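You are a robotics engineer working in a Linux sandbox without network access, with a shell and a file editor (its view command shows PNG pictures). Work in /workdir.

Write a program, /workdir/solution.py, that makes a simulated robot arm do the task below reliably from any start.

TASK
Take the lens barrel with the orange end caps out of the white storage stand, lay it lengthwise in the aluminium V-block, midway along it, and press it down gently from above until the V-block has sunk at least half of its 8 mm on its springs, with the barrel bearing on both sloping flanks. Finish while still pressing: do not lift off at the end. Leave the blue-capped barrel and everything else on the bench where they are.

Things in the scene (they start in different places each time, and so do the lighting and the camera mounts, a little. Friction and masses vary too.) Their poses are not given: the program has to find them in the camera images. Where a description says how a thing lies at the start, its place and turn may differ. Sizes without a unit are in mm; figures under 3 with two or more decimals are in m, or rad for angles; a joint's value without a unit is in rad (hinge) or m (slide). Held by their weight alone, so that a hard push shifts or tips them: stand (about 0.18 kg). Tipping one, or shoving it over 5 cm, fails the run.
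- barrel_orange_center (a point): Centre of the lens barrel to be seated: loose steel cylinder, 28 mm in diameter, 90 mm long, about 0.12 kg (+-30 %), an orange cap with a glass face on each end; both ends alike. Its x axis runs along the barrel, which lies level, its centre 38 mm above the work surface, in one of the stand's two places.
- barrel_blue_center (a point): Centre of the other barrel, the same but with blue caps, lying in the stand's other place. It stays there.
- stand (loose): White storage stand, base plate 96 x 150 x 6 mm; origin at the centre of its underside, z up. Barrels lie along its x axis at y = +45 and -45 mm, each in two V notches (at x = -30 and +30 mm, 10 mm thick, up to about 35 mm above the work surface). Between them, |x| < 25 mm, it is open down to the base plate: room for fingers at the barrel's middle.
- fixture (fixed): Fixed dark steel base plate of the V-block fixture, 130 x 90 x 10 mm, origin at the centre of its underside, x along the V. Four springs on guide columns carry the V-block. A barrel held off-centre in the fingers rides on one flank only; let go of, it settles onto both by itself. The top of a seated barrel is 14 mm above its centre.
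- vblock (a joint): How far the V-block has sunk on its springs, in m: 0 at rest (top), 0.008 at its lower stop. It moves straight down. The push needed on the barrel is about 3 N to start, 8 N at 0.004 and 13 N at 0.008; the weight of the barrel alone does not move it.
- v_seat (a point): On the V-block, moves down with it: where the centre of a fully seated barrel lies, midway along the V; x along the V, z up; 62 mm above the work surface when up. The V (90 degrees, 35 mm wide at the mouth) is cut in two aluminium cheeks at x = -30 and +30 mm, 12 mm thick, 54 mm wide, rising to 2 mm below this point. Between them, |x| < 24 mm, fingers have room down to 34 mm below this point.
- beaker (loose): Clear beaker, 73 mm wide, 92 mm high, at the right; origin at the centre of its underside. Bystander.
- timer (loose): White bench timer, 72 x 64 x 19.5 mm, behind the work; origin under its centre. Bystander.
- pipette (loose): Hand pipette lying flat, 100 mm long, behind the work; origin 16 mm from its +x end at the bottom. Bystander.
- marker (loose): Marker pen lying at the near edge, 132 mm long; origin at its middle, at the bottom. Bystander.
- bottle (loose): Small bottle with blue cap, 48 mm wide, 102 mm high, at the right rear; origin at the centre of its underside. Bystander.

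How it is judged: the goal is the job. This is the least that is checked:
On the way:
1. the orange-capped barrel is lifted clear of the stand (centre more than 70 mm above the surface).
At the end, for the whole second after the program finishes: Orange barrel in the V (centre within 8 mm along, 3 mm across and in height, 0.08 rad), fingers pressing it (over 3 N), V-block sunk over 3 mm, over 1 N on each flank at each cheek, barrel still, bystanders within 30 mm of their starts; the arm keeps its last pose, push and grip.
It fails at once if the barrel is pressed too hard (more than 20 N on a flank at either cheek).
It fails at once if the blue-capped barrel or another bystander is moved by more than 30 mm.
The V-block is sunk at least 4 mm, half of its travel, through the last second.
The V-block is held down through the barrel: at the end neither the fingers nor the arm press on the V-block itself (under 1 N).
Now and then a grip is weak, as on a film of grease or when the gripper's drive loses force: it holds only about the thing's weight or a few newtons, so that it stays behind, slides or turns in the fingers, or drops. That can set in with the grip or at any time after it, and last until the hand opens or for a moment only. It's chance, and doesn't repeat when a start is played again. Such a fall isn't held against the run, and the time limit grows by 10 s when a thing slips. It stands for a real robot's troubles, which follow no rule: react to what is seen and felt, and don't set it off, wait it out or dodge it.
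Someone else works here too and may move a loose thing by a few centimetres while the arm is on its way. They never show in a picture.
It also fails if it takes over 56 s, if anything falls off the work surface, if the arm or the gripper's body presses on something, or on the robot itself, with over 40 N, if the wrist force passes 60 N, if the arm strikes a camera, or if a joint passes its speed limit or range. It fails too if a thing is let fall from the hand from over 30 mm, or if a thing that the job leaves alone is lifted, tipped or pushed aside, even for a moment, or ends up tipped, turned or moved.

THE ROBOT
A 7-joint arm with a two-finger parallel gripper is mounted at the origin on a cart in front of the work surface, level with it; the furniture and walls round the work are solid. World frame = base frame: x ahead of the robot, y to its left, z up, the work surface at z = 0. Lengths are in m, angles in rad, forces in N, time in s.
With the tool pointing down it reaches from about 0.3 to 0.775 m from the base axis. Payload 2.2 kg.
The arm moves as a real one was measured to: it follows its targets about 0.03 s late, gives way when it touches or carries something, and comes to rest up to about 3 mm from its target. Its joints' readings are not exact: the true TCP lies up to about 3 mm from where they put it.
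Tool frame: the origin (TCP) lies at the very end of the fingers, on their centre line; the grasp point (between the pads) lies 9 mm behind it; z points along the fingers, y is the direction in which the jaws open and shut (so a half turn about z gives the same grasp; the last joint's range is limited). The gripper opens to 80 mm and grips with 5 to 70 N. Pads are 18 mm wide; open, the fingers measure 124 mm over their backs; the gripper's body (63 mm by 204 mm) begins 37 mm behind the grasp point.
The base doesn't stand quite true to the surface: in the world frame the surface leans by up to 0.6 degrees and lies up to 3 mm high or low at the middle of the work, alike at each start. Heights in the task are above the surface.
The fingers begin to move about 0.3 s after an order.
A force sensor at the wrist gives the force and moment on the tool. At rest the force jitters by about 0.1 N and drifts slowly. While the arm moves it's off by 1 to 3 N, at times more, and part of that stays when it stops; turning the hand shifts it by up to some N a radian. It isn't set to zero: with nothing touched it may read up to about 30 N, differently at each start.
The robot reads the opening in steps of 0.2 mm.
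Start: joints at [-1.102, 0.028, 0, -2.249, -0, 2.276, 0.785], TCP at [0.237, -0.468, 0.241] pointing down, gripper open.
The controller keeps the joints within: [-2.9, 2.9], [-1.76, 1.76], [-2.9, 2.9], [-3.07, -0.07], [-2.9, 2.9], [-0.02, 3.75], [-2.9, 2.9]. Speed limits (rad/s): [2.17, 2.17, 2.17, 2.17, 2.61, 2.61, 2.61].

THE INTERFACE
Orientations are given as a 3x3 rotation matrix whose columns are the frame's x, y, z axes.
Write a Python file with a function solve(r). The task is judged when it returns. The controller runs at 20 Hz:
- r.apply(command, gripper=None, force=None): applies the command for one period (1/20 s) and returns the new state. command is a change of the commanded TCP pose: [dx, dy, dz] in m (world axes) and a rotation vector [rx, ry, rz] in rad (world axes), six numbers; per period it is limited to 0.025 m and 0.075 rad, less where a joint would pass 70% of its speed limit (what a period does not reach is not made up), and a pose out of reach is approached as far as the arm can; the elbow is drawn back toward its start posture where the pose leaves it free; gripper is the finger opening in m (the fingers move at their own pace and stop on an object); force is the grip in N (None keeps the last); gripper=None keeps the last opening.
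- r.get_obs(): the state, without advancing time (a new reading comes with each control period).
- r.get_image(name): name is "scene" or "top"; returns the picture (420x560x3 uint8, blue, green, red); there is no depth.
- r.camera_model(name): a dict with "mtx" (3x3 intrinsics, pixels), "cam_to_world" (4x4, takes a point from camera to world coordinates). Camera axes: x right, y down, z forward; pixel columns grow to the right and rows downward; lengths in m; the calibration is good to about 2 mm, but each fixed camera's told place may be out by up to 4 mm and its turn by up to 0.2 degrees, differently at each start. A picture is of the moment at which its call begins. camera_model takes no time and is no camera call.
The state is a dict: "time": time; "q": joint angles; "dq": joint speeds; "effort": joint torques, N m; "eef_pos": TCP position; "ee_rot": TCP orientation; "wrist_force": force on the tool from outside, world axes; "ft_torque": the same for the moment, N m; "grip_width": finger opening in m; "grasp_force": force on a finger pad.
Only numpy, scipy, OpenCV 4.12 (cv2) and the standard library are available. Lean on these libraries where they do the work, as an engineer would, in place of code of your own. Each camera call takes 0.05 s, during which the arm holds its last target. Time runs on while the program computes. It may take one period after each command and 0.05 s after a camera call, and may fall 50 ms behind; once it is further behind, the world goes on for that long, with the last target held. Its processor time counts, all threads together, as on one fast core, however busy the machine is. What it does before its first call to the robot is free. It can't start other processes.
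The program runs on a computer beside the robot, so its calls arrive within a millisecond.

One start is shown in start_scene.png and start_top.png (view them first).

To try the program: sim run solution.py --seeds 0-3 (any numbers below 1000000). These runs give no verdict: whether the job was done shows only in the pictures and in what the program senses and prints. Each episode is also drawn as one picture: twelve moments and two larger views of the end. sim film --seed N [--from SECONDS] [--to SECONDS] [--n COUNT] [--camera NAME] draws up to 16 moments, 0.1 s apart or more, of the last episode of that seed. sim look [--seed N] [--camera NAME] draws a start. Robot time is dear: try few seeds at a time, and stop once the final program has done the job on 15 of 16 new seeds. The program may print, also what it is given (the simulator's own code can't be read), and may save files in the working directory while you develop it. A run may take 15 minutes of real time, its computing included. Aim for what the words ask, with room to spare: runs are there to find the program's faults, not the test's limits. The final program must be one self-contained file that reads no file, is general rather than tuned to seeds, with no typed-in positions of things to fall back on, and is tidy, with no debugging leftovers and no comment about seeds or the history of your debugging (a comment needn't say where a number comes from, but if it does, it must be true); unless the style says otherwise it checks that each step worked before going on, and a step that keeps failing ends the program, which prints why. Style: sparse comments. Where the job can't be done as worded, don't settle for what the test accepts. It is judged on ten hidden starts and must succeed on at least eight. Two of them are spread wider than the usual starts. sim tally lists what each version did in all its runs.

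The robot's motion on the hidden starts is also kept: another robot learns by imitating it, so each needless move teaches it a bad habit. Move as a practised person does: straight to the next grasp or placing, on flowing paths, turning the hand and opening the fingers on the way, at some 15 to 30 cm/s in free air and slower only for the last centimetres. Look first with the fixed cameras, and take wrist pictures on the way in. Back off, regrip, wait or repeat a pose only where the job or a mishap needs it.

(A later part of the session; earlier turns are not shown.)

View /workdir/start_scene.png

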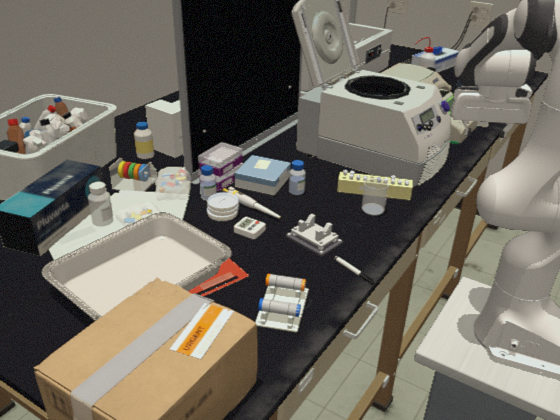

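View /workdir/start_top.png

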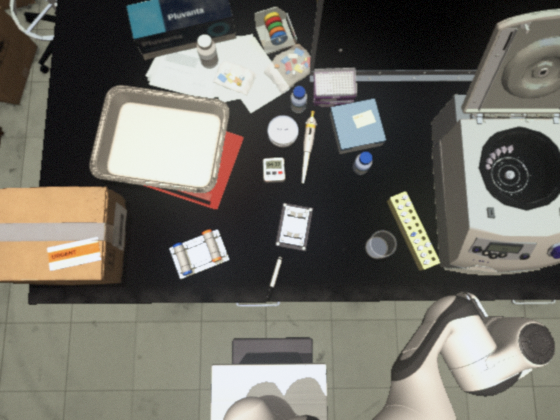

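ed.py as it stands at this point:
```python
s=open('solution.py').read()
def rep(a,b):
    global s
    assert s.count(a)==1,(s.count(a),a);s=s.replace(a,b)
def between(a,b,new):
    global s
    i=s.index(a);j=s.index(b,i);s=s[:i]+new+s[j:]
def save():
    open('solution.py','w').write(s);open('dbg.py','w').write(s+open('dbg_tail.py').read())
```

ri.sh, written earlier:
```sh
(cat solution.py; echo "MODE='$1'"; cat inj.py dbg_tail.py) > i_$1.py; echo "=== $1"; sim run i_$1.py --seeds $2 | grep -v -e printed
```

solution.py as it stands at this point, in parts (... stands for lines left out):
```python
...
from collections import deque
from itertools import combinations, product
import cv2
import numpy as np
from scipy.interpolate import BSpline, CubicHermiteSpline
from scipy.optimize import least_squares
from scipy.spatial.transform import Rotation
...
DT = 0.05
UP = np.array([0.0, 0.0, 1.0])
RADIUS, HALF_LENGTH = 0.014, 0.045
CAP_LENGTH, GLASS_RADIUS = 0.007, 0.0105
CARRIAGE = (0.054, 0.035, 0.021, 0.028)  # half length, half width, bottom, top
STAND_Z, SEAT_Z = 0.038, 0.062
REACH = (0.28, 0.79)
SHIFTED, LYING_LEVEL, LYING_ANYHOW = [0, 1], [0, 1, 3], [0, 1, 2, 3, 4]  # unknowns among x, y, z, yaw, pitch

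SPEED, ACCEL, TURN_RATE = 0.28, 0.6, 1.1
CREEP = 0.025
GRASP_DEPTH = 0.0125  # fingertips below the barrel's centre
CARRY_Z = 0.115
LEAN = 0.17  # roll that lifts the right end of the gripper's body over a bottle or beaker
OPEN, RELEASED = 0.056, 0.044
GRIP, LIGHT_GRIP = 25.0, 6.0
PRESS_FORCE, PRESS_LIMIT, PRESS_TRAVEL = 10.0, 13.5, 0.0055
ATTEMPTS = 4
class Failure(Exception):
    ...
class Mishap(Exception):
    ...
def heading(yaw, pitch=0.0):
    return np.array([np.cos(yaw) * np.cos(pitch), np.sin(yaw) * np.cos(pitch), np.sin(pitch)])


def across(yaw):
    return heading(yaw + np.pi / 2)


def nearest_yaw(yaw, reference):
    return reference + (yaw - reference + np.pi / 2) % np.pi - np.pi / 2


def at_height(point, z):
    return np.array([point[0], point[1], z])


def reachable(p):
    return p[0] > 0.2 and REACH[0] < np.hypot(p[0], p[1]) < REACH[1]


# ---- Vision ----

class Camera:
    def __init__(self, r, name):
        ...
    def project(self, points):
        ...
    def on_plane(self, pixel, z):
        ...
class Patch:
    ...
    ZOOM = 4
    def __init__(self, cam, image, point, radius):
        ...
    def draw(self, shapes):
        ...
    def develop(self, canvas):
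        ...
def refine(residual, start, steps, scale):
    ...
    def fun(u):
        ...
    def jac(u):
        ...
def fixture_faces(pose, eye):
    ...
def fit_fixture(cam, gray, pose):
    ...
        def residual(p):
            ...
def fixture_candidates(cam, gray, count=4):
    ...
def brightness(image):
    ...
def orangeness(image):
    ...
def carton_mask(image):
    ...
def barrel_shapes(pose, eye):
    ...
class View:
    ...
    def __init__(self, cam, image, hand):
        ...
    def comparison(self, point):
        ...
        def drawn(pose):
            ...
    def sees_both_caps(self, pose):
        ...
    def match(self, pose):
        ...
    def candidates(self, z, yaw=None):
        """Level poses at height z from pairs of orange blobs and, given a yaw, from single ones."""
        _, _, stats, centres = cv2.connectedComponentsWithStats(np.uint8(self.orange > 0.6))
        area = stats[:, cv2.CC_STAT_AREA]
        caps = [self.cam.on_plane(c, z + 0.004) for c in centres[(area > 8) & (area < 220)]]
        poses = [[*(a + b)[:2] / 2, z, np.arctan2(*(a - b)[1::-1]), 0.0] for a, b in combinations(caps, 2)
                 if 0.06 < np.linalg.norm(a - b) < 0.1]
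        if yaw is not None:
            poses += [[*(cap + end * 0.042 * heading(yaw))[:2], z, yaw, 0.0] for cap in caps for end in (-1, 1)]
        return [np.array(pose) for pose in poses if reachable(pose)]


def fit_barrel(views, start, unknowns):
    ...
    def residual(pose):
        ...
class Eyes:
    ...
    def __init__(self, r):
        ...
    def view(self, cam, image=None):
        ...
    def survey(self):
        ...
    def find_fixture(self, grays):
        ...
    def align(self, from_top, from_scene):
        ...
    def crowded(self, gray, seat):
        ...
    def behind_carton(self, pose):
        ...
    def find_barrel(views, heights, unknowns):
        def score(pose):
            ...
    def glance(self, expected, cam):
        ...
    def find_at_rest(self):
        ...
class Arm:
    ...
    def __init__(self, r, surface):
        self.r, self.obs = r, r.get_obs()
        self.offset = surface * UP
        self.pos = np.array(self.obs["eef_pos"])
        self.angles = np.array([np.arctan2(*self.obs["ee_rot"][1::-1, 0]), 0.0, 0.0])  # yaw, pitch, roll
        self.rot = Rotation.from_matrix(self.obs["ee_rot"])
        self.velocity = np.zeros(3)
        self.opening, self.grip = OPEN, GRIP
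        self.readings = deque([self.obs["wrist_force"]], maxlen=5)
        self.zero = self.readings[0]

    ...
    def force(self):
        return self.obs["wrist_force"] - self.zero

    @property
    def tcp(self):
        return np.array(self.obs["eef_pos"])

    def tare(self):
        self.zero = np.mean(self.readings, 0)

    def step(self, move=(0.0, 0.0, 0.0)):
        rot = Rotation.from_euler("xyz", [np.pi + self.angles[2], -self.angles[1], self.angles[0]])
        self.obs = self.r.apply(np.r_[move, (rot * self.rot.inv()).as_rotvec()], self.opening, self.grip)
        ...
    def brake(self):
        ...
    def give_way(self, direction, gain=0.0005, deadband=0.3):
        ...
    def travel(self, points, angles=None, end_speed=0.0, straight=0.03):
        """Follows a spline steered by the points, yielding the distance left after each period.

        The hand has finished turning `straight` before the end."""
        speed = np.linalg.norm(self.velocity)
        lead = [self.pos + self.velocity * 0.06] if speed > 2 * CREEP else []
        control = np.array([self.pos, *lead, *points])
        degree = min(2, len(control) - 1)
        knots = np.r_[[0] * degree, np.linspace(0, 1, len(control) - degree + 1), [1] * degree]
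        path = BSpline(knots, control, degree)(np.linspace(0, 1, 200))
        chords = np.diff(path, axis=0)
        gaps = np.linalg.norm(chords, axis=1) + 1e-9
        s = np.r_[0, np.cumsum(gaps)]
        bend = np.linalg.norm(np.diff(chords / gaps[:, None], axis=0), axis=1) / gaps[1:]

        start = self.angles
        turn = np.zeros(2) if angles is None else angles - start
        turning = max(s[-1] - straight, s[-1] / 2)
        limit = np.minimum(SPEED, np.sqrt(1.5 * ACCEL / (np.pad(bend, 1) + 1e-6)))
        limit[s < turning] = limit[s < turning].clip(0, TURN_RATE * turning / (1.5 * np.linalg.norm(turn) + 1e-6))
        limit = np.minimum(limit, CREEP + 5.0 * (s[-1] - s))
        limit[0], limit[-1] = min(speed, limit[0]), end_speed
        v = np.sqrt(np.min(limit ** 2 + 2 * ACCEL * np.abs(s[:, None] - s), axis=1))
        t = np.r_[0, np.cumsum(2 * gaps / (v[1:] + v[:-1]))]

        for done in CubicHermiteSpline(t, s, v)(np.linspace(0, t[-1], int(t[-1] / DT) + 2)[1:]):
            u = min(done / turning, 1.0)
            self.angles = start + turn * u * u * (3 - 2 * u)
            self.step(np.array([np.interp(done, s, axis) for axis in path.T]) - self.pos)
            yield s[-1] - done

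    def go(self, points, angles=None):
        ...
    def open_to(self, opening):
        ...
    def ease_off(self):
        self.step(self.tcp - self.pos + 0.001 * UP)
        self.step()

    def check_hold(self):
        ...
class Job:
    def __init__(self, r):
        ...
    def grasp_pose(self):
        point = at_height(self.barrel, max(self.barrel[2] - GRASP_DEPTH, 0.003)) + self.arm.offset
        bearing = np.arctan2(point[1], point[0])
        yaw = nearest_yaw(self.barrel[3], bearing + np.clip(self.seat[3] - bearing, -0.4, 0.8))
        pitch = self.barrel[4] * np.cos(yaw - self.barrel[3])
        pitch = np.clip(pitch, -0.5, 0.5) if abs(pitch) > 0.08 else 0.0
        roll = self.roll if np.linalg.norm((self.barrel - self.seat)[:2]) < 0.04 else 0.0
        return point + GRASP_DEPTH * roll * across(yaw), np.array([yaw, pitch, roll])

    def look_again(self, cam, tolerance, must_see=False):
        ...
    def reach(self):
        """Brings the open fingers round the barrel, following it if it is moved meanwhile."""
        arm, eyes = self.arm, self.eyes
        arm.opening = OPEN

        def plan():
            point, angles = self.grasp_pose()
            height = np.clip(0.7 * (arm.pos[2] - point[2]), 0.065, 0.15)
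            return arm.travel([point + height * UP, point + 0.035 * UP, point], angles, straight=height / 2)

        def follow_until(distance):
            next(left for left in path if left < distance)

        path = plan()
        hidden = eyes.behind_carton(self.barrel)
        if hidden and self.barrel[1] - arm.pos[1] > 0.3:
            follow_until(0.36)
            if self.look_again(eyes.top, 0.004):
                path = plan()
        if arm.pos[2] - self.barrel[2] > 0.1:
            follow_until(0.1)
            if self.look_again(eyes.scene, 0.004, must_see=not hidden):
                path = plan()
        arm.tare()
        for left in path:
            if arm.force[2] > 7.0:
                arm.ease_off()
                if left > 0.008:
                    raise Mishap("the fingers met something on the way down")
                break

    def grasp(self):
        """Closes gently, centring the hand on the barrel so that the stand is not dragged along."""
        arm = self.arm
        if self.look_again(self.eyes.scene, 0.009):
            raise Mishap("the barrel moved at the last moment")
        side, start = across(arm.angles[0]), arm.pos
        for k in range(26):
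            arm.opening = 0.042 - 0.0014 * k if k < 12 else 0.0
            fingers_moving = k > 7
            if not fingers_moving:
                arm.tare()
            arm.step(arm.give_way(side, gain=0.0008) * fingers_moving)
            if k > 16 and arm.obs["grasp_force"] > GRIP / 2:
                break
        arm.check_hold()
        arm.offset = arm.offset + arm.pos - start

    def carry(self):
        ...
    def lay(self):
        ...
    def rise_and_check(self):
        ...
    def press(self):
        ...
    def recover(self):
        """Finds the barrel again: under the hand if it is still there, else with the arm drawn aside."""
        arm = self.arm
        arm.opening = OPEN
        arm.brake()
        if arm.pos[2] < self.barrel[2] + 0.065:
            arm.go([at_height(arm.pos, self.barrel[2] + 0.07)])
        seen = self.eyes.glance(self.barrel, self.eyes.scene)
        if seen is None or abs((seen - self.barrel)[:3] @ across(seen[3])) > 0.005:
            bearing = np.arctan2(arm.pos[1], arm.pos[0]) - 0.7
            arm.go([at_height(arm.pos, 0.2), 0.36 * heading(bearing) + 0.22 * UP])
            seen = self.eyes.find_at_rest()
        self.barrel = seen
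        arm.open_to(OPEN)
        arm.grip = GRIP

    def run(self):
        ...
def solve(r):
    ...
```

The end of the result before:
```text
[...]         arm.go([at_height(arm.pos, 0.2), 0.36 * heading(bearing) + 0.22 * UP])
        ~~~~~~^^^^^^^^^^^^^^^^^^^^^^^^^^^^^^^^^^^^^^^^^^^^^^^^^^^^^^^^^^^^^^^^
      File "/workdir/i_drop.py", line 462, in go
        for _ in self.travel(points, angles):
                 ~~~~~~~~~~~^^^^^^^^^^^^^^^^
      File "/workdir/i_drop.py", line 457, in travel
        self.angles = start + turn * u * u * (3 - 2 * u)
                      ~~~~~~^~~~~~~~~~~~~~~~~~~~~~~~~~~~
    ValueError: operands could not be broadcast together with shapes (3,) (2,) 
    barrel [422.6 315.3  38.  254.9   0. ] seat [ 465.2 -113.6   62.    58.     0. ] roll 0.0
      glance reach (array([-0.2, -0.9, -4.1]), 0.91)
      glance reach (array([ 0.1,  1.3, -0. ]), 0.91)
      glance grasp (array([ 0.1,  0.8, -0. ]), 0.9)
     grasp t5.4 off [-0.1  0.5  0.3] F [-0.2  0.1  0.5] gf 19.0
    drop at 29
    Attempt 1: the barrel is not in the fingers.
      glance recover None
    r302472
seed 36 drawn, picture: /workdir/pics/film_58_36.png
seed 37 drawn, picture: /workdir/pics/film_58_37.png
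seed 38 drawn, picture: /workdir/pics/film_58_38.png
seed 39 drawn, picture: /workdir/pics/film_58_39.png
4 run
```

```bash
cd /workdir; sed -i 's/turn = np.zeros(2) if/turn = np.zeros(3) if/' solution.py; grep -n "turn = np" solution.py; python3 - <<'E'
import pickle,numpy as np,cv2
from solution import *
np.set_printoptions(precision=1,suppress=True,linewidth=200)
d=pickle.load(open('data/r315367.pkl','rb'))
for t,c,o in d['log'][-22:]: print(t[:5],round(o['time'],2),c[:3]*1e3,o['eef_pos']*1e3,o['wrist_force'],o['ft_torque']*10)
cv2.imwrite('t.png',cv2.resize(np.vstack([np.hstack([d['pics'][k][3] for k in ks]) for ks in((0,1),(-2,-1))]),None,fx=1.75,fy=1.75,interpolation=cv2.INTER_CUBIC))
d=pickle.load(open('data/r308224.pkl','rb'))
for t,c,o in d['log']:
  if 6.6<o['time']<9.1: print(t[:5],round(o['time'],2),c[:3]*1e3,o['eef_pos']*1e3,o['wrist_force'],round(o['grasp_force']))
E
```

View /workdir/t.png

```text
183:    best, turn = np.max(scores, 0), np.argmax(scores, 0)
446:        turn = np.zeros(3) if angles is None else angles - start
reach 3.43 [ 3.5 11.6 -3.9] [450.8 234.9 158.8] [-7.6  2.3  9.9] [1.7 5.6 2. ]
reach 3.48 [ 3.  10.1 -4. ] [453.4 244.8 155.6] [-8.8  1.2  9.1] [1.8 5.4 2. ]
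reach 3.53 [ 2.6  8.5 -4. ] [456.2 254.9 151.4] [-8.8  3.6  9. ] [2.8 5.5 2.4]
reach 3.58 [ 2.1  6.8 -4.2] [458.8 263.8 146.4] [-9.1  3.9  7.8] [3.2 5.2 2.7]
reach 3.63 [ 1.5  4.9 -4.4] [460.8 270.7 141.1] [-9.2  6.2  7.9] [3.6 5.5 2.7]
reach 3.68 [ 0.8  2.7 -4.4] [462.1 275.2 135.9] [-7.6  5.5  7.7] [3.8 5.6 2.7]
reach 3.78 [ 0.1  0.5 -4.6] [463.4 276.3 129.7] [-7.5  4.3  7.9] [2.5 5.8 2.4]
reach 3.83 [ 0.  0. -6.] [463.2 275.5 127.5] [-7.3  4.1  8.3] [2.3 5.2 1.9]
reach 3.88 [-0.  -0.  -7.5] [462.7 274.9 123.4] [-7.9  3.6  9.6] [2.2 4.8 2. ]
reach 3.93 [ 0.  0. -9.] [462.2 274.3 116.2] [-8.1  4.5  9.7] [2.3 4.9 2.1]
reach 3.98 [  0.    0.  -10.5] [461.8 273.7 106.1] [-8.1  3.3  9. ] [1.9 5.3 2.2]
reach 4.03 [ -0.    0.  -11.4] [461.4 273.6  93.9] [-7.4  4.1  8.6] [1.9 5.6 2.2]
reach 4.08 [  0.   -0.  -10.1] [461.3 273.7  80.8] [-9.1  3.8  6.8] [2.2 6.4 2. ]
reach 4.13 [-0.   0.  -8.6] [461.6 273.7  68.8] [-7.5  3.9  7.5] [2.5 6.8 2.1]
reach 4.18 [ 0.   0.  -7.1] [462.2 273.7  59.4] [-8.8  3.7  7. ] [2.4 6.6 2.1]
reach 4.23 [-0.   0.  -5.6] [462.8 273.7  52.9] [-7.8  3.3  6.6] [2.5 6.7 2.3]
reach 4.28 [ 0.   0.  -4.4] [463.4 273.8  49. ] [-13.6   0.7  19. ] [-7.8  5.1 -1.7]
reach 4.33 [-16.7 -63.6  15.5] [464.1 270.4  49.2] [-6.6 10.7  5.8] [10.9  4.5  5.5]
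reach 4.38 [0. 0. 0.] [461.8 258.5  50.8] [-7.6  2.1  6.6] [1.5 5.5 1.6]
recov 4.43 [0. 0. 0.] [458.8 248.   53. ] [-9.1 -1.   8.2] [-2.1  6.8 -0.2]
recov 4.48 [0. 0. 0.] [457.1 244.7  55.1] [-9.8  1.1  8.8] [-0.5  6.9  0.8]
recov 4.53 [0. 0. 0.] [457.2 246.5  56.4] [-8.3  3.2  9.3] [1.4 5.8 1.5]
carry 6.62 [-0.3 -6.5 -4.3] [ 483.5 -249.   112.2] [-2.4 -0.7 -1.2] 25
carry 6.67 [-0.2 -5.3 -6.4] [ 483.1 -254.3  108.1] [-1.7 -0.7 -1.4] 25
carry 6.72 [-0.2 -4.  -8.2] [ 482.6 -258.7  101.3] [-3.3  0.2 -1.8] 25
carry 6.77 [-0.1 -2.2 -7.5] [ 482.2 -261.9   92.1] [-2.9  0.8 -2.7] 25
carry 6.82 [-0.  -1.1 -6.2] [ 482.  -263.8   82.2] [-3.8  1.4 -3.2] 25
carry 6.87 [-0.  -0.6 -4.9] [ 482.3 -264.5   73.7] [-3.7  0.9 -4.4] 25
carry 6.92 [-0.  -0.3 -3.9] [ 483.  -264.1   68.2] [-3.7  3.5 -0. ] 25
carry 6.97 [-0.  -0.2 -3. ] [ 483.8 -262.6   66.3] [-3.7  4.6  1. ] 25
carry 7.02 [-0.  -0.1 -2.4] [ 484.6 -261.5   66.3] [-4.2  4.1  2.1] 25
carry 7.07 [-0.  -0.  -1.8] [ 484.7 -261.3   66.2] [-2.7  4.2  2.4] 25
carry 7.12 [-0.  -0.  -1.4] [ 484.7 -261.4   65.5] [-2.3  4.6  3.2] 25
lay 7.17 [ 0.1  0.1 -1.1] [ 484.8 -261.5   64.2] [-2.3  5.7  3.5] 25
lay 7.22 [ 0.2  0.4 -0.8] [ 484.9 -261.3   62.8] [-2.   4.6  3. ] 25
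lay 7.27 [ 0.2  0.3 -0.9] [ 485.  -261.    61.5] [-3.1  4.4  3.1] 25
lay 7.32 [ 0.1  0.1 -0.9] [ 485.  -260.9   60.5] [-3.1  3.9  3.3] 25
lay 7.37 [ 0.   0.1 -0.8] [ 485.2 -261.1   60.1] [-2.3  3.4  4.1] 25
lay 7.42 [ 0.   0.  -0.6] [ 485.4 -261.3   59.8] [-2.3  3.5  3.9] 25
lay 7.47 [ 0.   0.  -0.5] [ 485.4 -261.3   59.3] [-2.5  3.6  4.1] 25
lay 7.52 [ 0.   0.  -0.5] [ 485.5 -261.4   58.9] [-2.1  3.1  3.9] 25
lay 7.57 [-0.  -0.  -0.5] [ 485.5 -261.4   58.5] [-2.   2.9  4. ] 25
lay 7.62 [-0.  -0.1 -0.5] [ 485.5 -261.5   58. ] [-2.2  3.   3.6] 25
lay 7.67 [-0.  -0.1 -0.6] [ 485.5 -261.6   57.5] [-2.2  3.3  4.3] 25
lay 7.72 [-0.  -0.  -0.5] [ 485.5 -261.7   57. ] [-2.   2.8  4.1] 25
lay 7.77 [-0.1 -0.1 -0.5] [ 485.5 -261.8   56.5] [-1.8  3.2  4. ] 25
lay 7.82 [-0.  -0.  -0.5] [ 485.5 -261.9   56. ] [-1.9  3.1  4.6] 25
lay 7.87 [-0.  -0.  -0.3] [ 485.6 -262.    55.6] [-1.8  3.1  4.3] 25
lay 7.92 [-0.  -0.  -0.4] [ 485.5 -262.    55.2] [-1.9  3.3  4.5] 25
lay 7.97 [-0.  -0.  -0.3] [ 485.5 -262.    55. ] [-2.   3.1  4.3] 25
lay 8.02 [-0.  -0.  -0.4] [ 485.5 -262.1   54.7] [-2.1  3.3  4. ] 25
lay 8.07 [-0.  -0.  -0.4] [ 485.5 -262.2   54.5] [-2.4  2.9  4.2] 25
lay 8.12 [-0.1 -0.1 -0.4] [ 485.5 -262.2   54.1] [-1.9  2.7  4.2] 25
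lay 8.17 [-0.1 -0.2 -0.4] [ 485.6 -262.4   53.6] [-1.8  3.   4.3] 25
lay 8.22 [-0.  -0.1 -0.4] [ 485.6 -262.5   53.1] [-1.8  3.5  4.4] 25
lay 8.27 [-0.  -0.  -0.4] [ 485.6 -262.5   52.7] [-2.3  3.2  4.3] 25
lay 8.32 [-0.  -0.  -0.4] [ 485.6 -262.6   52.3] [-2.   3.2  4. ] 25
lay 8.37 [-0.  -0.  -0.4] [ 485.6 -262.7   52. ] [-2.  3.  4.] 25
lay 8.42 [-0.  -0.  -0.5] [ 485.6 -262.7   51.7] [-1.8  2.7  4.3] 25
lay 8.47 [-0.1 -0.1 -0.4] [ 485.7 -262.8   51.3] [-1.8  3.1  4.4] 25
lay 8.52 [-0.  -0.  -0.4] [ 485.7 -262.9   50.9] [-1.6  3.   4.9] 25
lay 8.57 [-0.  -0.  -0.2] [ 485.7 -263.    50.5] [-1.4  2.8  4.6] 25
lay 8.62 [0. 0. 0.] [ 485.7 -263.    50.2] [-1.5  2.8  4.5] 25
lay 8.67 [0. 0. 0.] [ 485.7 -263.    50.2] [-1.8  3.2  4.5] 25
lay 8.72 [0. 0. 0.] [ 485.7 -263.1   50.2] [-1.9  3.2  4.5] 25
lay 8.77 [0. 0. 0.] [ 485.7 -263.1   50.2] [-1.5  2.7  4.5] 25
lay 8.82 [0. 0. 0.] [ 485.7 -263.1   50.1] [-1.7  3.1  4.6] 25
lay 8.87 [0. 0. 0.] [ 485.7 -263.1   50.1] [-1.7  2.8  4.6] 25
lay 8.92 [0. 0. 0.] [ 485.3 -263.3   49.6] [-2.6  0.7 -0.8] 0
lay 8.97 [0. 0. 0.] [ 484.2 -264.    48.4] [-3.8  0.4 -1.2] 0
lay 9.02 [0. 0. 0.] [ 483.7 -264.7   47.3] [-3.4  0.3 -0.8] 0
rise_ 9.07 [0.  0.  0.7] [ 483.7 -265.    47.1] [-3.5  0.3 -1.1] 0
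```

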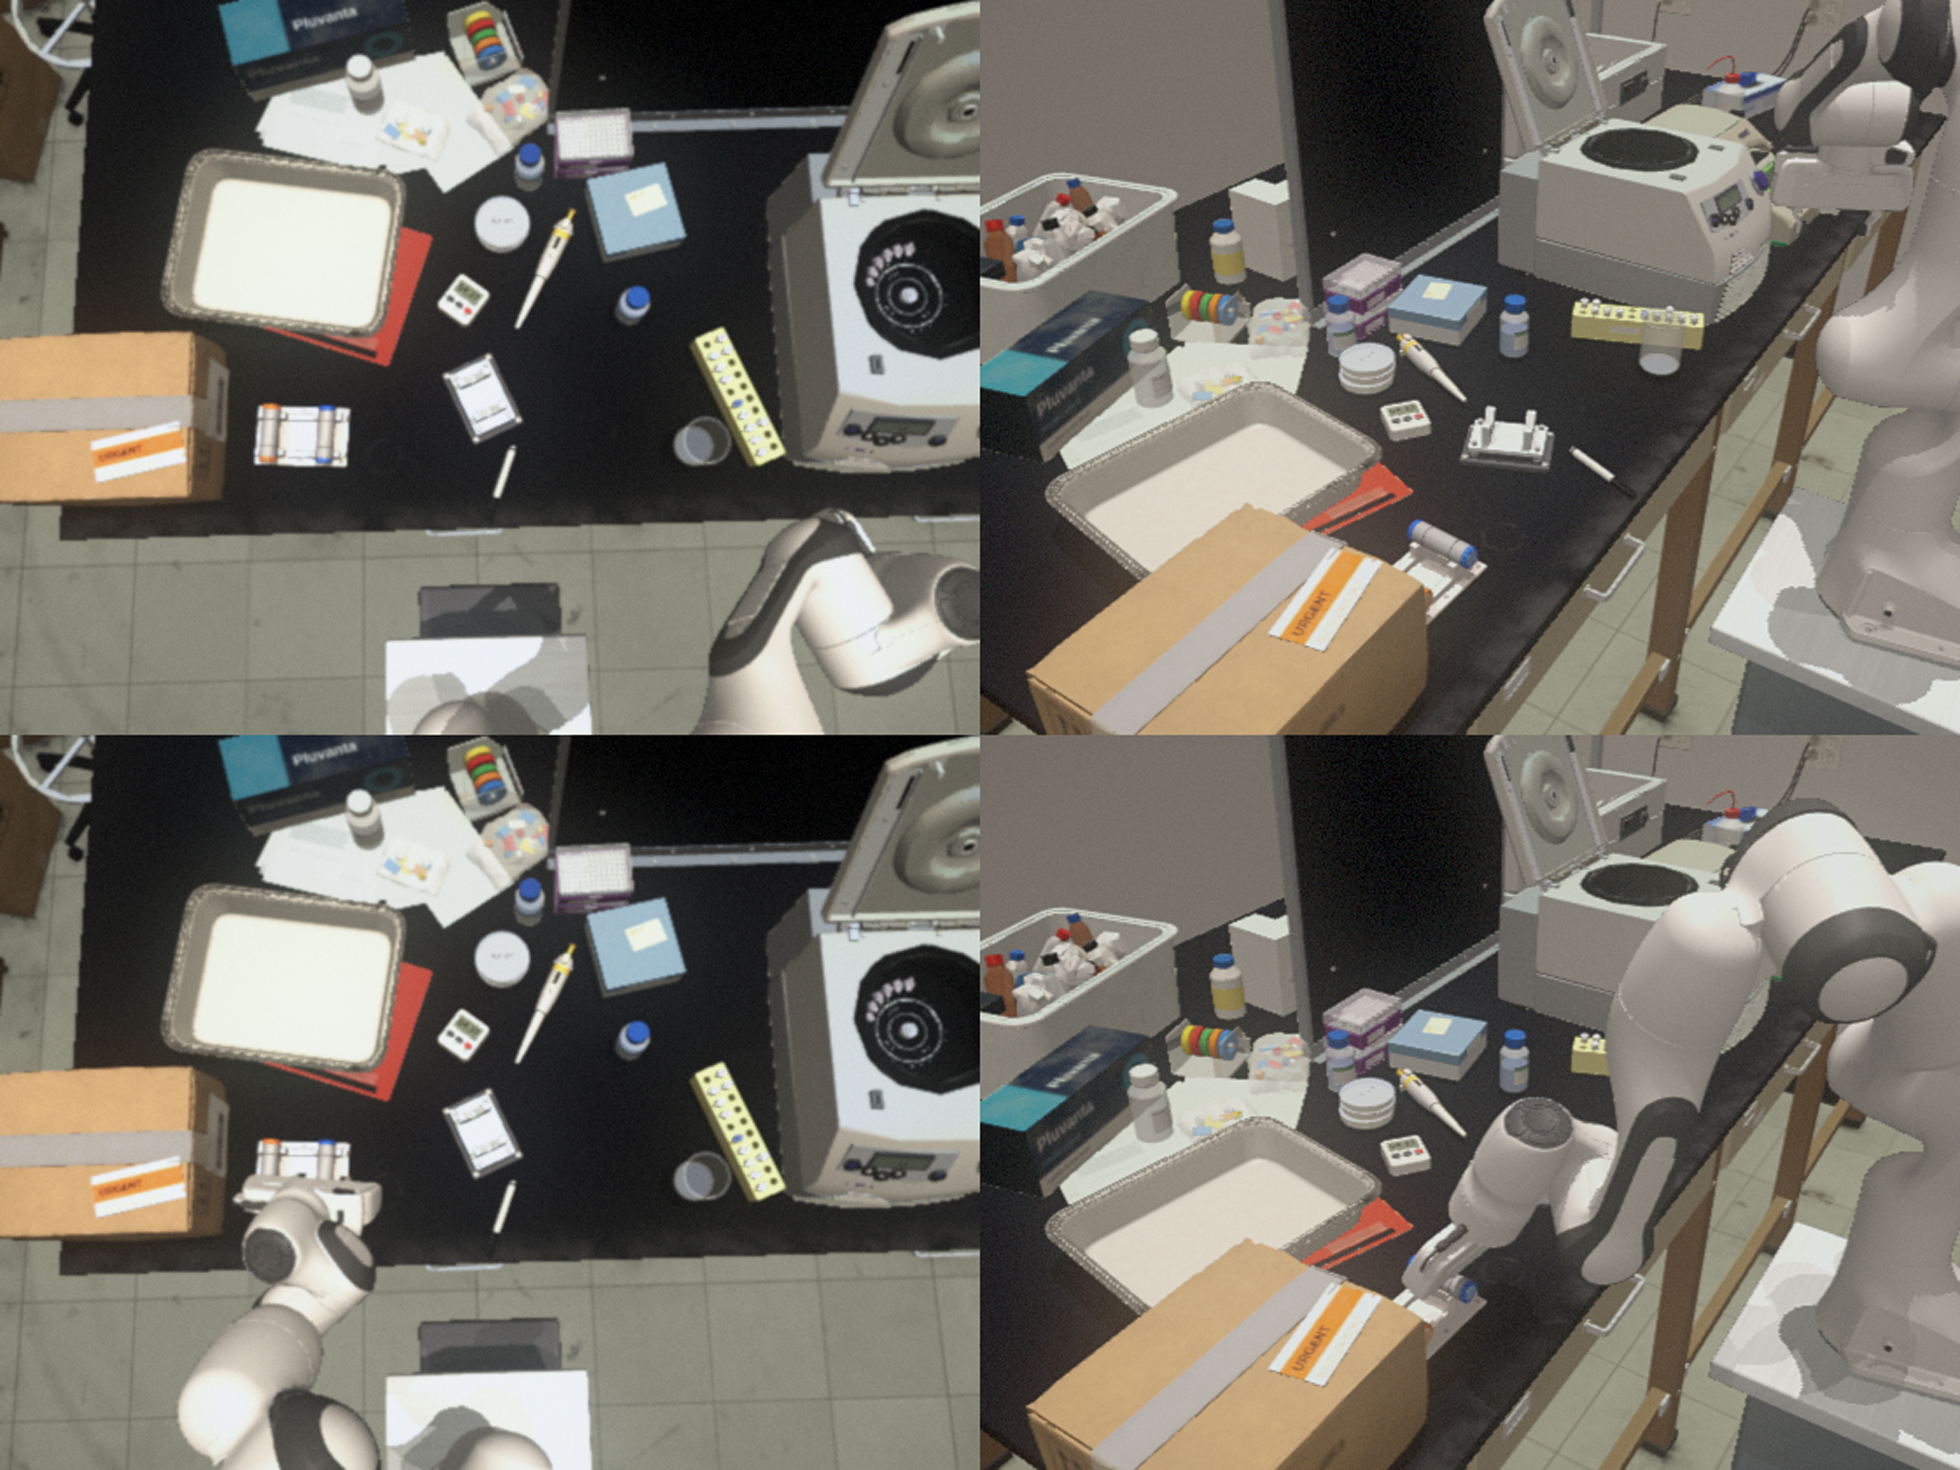

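```bash
cd /workdir; python3 - <<'E'
from ed import *
rep("0.28, 0.6, 1.1\n","0.28, 0.6, 1.2\nJOINT_SPEEDS = np.array([2.17] * 4 + [2.61] * 3)\nLAG = 0.03\n")
between("    def tare(self)","    def brake",'''    @property
    def joint_load(self):
        return np.max(np.abs(self.obs["dq"]) / JOINT_SPEEDS)

    def tare(self, count=5):
        self.zero = np.median(list(self.readings)[-count:], axis=0)

    def step(self, move=(0.0, 0.0, 0.0)):
        rot = Rotation.from_euler("xyz", [np.pi + self.angles[2], -self.angles[1], self.angles[0]])
        move, turn = capped(move, 0.02), capped((rot * self.rot.inv()).as_rotvec(), 0.07)
        before = self.obs
        self.obs = self.r.apply(np.r_[move, turn], self.opening, self.grip)
        self.pos, self.rot, self.velocity = self.pos + move, Rotation.from_rotvec(turn) * self.rot, move / DT
        self.readings.append(self.obs["wrist_force"])
        if self.joint_load > 0.67:  # the controller cut the command short: go on from where the arm got to
            turned = Rotation.from_matrix(self.obs["ee_rot"] @ before["ee_rot"].T)
            self.pos = self.tcp + (self.tcp - before["eef_pos"]) * LAG / DT
            self.rot = turned ** (LAG / DT) * Rotation.from_matrix(self.obs["ee_rot"])

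''')
rep("maxlen=5","maxlen=15")
rep("def reachable","def capped(vector, length):\n    return np.asarray(vector) * length / max(np.linalg.norm(vector), length)\n\n\ndef reachable")
between("        limit[s < turning] =","        limit = np.minimum(limit, CREEP",'''        sweep = max(np.linalg.norm(turn), abs(turn[0] - bearing(path[-1]) + bearing(path[0])), 1e-6)
        limit[s < turning] = np.minimum(limit[s < turning], TURN_RATE * turning / (1.5 * sweep))
''')
between("        for done in CubicH","            u = min",'''        progress = CubicHermiteSpline(t, s, v)
        clock, pace = 0.0, 1.0
        while clock < t[-1]:
            pace = min(1.0, pace + 0.1, pace * np.sqrt(0.52 / (self.joint_load + 1e-6)))
            clock = min(clock + pace * DT, t[-1])
            done = float(progress(clock))
''')
rep("        self.step(self.tcp - self.pos + 0.001 * UP)\n","        self.step(UP * np.clip(self.tcp[2] - self.pos[2] + 0.001, 0.001, 0.02))\n")
rep("def nearest_yaw","def bearing(point):\n    return np.arctan2(point[1], point[0])\n\n\ndef nearest_yaw")
rep("""        bearing = np.arctan2(point[1], point[0])
        yaw = nearest_yaw(self.barrel[3], bearing + np.clip(self.seat[3] - bearing, -0.4, 0.8))""","""        yaw = nearest_yaw(self.barrel[3], np.clip(self.seat[3], bearing(point) - 0.4, bearing(point) + 0.8))""")
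rep("""            bearing = np.arctan2(arm.pos[1], arm.pos[0]) - 0.7
            arm.go([at_height(arm.pos, 0.2), 0.36 * heading(bearing) + 0.22 * UP])""","""            aside = 0.36 * heading(bearing(arm.pos) - 0.7) + 0.22 * UP
            arm.go([at_height(arm.pos, 0.2), aside], np.array([self.seat[3], 0.0, 0.0]))""")
rep("np.arctan2(*(a - b)[1::-1])","bearing(a - b)")
rep('np.arctan2(*self.obs["ee_rot"][1::-1, 0])','bearing(self.obs["ee_rot"][:, 0])')
rep("""                arm.tare()
            elif arm.force[2] > 6.0:
                arm.ease_off()
                return
        arm.tare()
""","""                arm.tare(15)
            elif arm.force[2] > 6.0:
                arm.ease_off()
                return
        if np.linalg.norm(arm.force) < 2.5:
            arm.tare(3)
""")
save()
import pickle,numpy as np
from solution import *
d=pickle.load(open('data/r315367.pkl','rb'))
class R:
    def camera_model(s,n): return d[n+'_m']
c=Camera(R(),'top')
for p in((228,352),(222,500)):print(c.on_plane(np.array(p)/1.75,0))
for p in((192,333),(187,501)):print(c.on_plane(np.array(p)/1.75,0.16))
E
sim run dbg.py --seeds 34; sh ri.sh drop 36-39
```

```text
[0.61957651 0.4160327  0.        ]
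[0.3735459  0.41773831 0.        ]
[0.61422305 0.41962675 0.16      ]
[0.36668685 0.41661768 0.16      ]
seed 34: ran (20.17 s, 0.12 s of it while the program computed)
  peaks (forces smoothed over 0.04 s; joint_speed as a share of its limit): {'wrist_N': 34.99, 'joint_speed': 0.45}
  printed:
    barrel [480.1 337.4  38.  -48.    0. ] seat [532.3  -6.   62.  409.    0. ] roll 0.0
      glance reach (array([ 0.,  0., -0.]), 0.93)
      glance reach None
    Attempt 1: the fingers met something on the way down.
      glance recover None
    barrel [482.  341.6  22.7 -50.7  21.4] seat [532.3  -6.   62.  409.    0. ] roll 0.0
      glance reach (array([0., 0., 0.]), 0.92)
      glance reach None
    Attempt 2: the fingers met something on the way down.
      glance recover None
    barrel [482.8 342.7  17.5 -55.   44.2] seat [532.3  -6.   62.  409.    0. ] roll 0.0
      glance reach (array([-0. ,  0. ,  0.1]), 0.91)
      glance reach None
    Attempt 3: the fingers met something on the way down.
      glance recover None
    barrel [482.5 342.2  19.4 -57.   38.4] seat [532.3  -6.   62.  409.    0. ] roll 0.0
      glance reach (array([-0. , -0. ,  1.2]), 0.92)
      glance reach None
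    Attempt 4: the fingers met something on the way down.
    Stopped: 4 attempts went wrong.
    r315367
seed 34 drawn, picture: /workdir/pics/film_59_34.png
1 run
=== drop
seed 36: ran (17.32 s, 0.07 s of it while the program computed)
  peaks (forces smoothed over 0.04 s; joint_speed as a share of its limit): {'wrist_N': 3.37, 'joint_speed': 0.38}
    barrel [ 434.2   81.5   38.  -360.6    0. ] seat [ 497.7 -224.7   62.  -304.9    0. ] roll -0.17
      glance reach (array([ 0.8, -0.1,  6.1]), 0.94)
      glance grasp (array([0., 0., 0.]), 0.94)
     grasp t4.5 off [ 0.1  0.2 -2.4] F [ 0.3  0.1 -0.3] gf 18.6
    drop at 13
    Attempt 1: the barrel is not in the fingers.
      glance recover None
    Stopped: the barrel is not to be seen lying still within reach.
    r283966
seed 37: stopped at 11.06 s: the force at the wrist passed 60 N (11.06 s, 0.06 s of it while the program computed)
  peaks (forces smoothed over 0.04 s; joint_speed as a share of its limit): {'wrist_N': 68.44, 'joint_speed': 0.35}
    barrel [ 449.   195.3   38.  -112.4    0. ] seat [ 662.5 -117.7   62.   238.5    0. ] roll -0.17
      glance reach (array([-0.9,  1.4, -0. ]), 0.93)
      glance grasp (array([-0.9,  1.4, -0. ]), 0.9)
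     grasp t4.9 off [-0.1 -0.9  0.2] F [-0.  -0.4  0.1] gf 19.0
    drop at 16
    Attempt 1: the barrel is not in the fingers.
      glance recover None
    barrel [599.2 -72.4  15.  266.5  34. ] seat [ 662.5 -117.7   62.   238.5    0. ] roll -0.17
      glance reach (array([ 0.1,  0.1, 19. ]), 0.93)
seed 38: ran (15.81 s, 0.11 s of it while the program computed)
  peaks (forces smoothed over 0.04 s; joint_speed as a share of its limit): {'wrist_N': 52.65, 'joint_speed': 0.38}
    barrel [481.5 107.4  38.  191.7   0. ] seat [ 449.3 -220.4   62.  -108.7    0. ] roll -0.17
      glance reach (array([ 0.4, -1.2, -2.5]), 0.91)
      glance grasp (array([ 0.,  0., -0.]), 0.87)
     grasp t4.7 off [-0.1  0.6  0.7] F [-0.8  0.7  0.2] gf 18.4
    drop at 23
    Attempt 1: the barrel is not in the fingers.
      glance recover None
    barrel [473.2 -30.2  15.5 136.1  39.2] seat [ 449.3 -220.4   62.  -108.7    0. ] roll -0.17
      glance reach (array([ 0.,  0., -0.]), 0.79)
    Attempt 2: the fingers met something on the way down.
      glance recover (array([  0.3,  -0.6, -13.3]), 0.81)
    barrel [473.5 -30.7  15.5 122.8  39.2] seat [ 449.3 -220.4   62.  -108.7    0. ] roll -0.17
    Attempt 3: the fingers met something on the way down.
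      glance recover (array([0., 0., 0.]), 0.85)
    barrel [473.5 -30.7  15.5 122.8  39.2] seat [ 449.3 -220.4   62.  -108.7    0. ] roll -0.17
    Attempt 4: the fingers met something on the way down.
    Stopped: 4 attempts went wrong.
    r296255
seed 39: ran (20.97 s, 0.12 s of it while the program computed)
  peaks (forces smoothed over 0.04 s; joint_speed as a share of its limit): {'wrist_N': 9.96, 'joint_speed': 0.43}
    barrel [422.6 315.3  38.  254.9   0. ] seat [ 465.2 -113.6   62.    58.     0. ] roll 0.0
      glance reach (array([-0.2, -0.9, -0.7]), 0.91)
      glance reach (array([ 0.2,  1.1, -0. ]), 0.91)
      glance grasp (array([ 0.1,  0.9, -0. ]), 0.91)
     grasp t5.4 off [-0.2  0.9  0.3] F [-0.  -0.4  0.4] gf 19.1
    drop at 29
    Attempt 1: the barrel is not in the fingers.
      glance recover None
    barrel [ 569.6  151.5   15.2 -480.4   21.2] seat [ 465.2 -113.6   62.    58.     0. ] roll 0.0
      glance reach (array([-0. ,  0.4,  3.8]), 0.94)
      glance grasp (array([ 0.4,  0. , -0. ]), 0.93)
     grasp t14.0 off [-0.2  0.9  0.3] F [-0.4  0.   0.7] gf 19.2
      lay t17.4 al/ac [-0.   2.2] z 48.5 F [0.3 0.5 0.7]
      glance rise_and_check (array([-0.9, -0.3,  0. ]), 0.89)
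    Pressing with 10.3 N; the V-block is down about 6.3 mm.
      press t19.6 al/ac [-3.   2.9] z 64.9 F [-0.9  0.5 10.3]
    r302472
seed 36 drawn, picture: /workdir/pics/film_63_36.png
seed 37 drawn, picture: /workdir/pics/film_63_37.png
seed 38 drawn, picture: /workdir/pics/film_63_38.png
seed 39 drawn, picture: /workdir/pics/film_63_39.png
4 run
```

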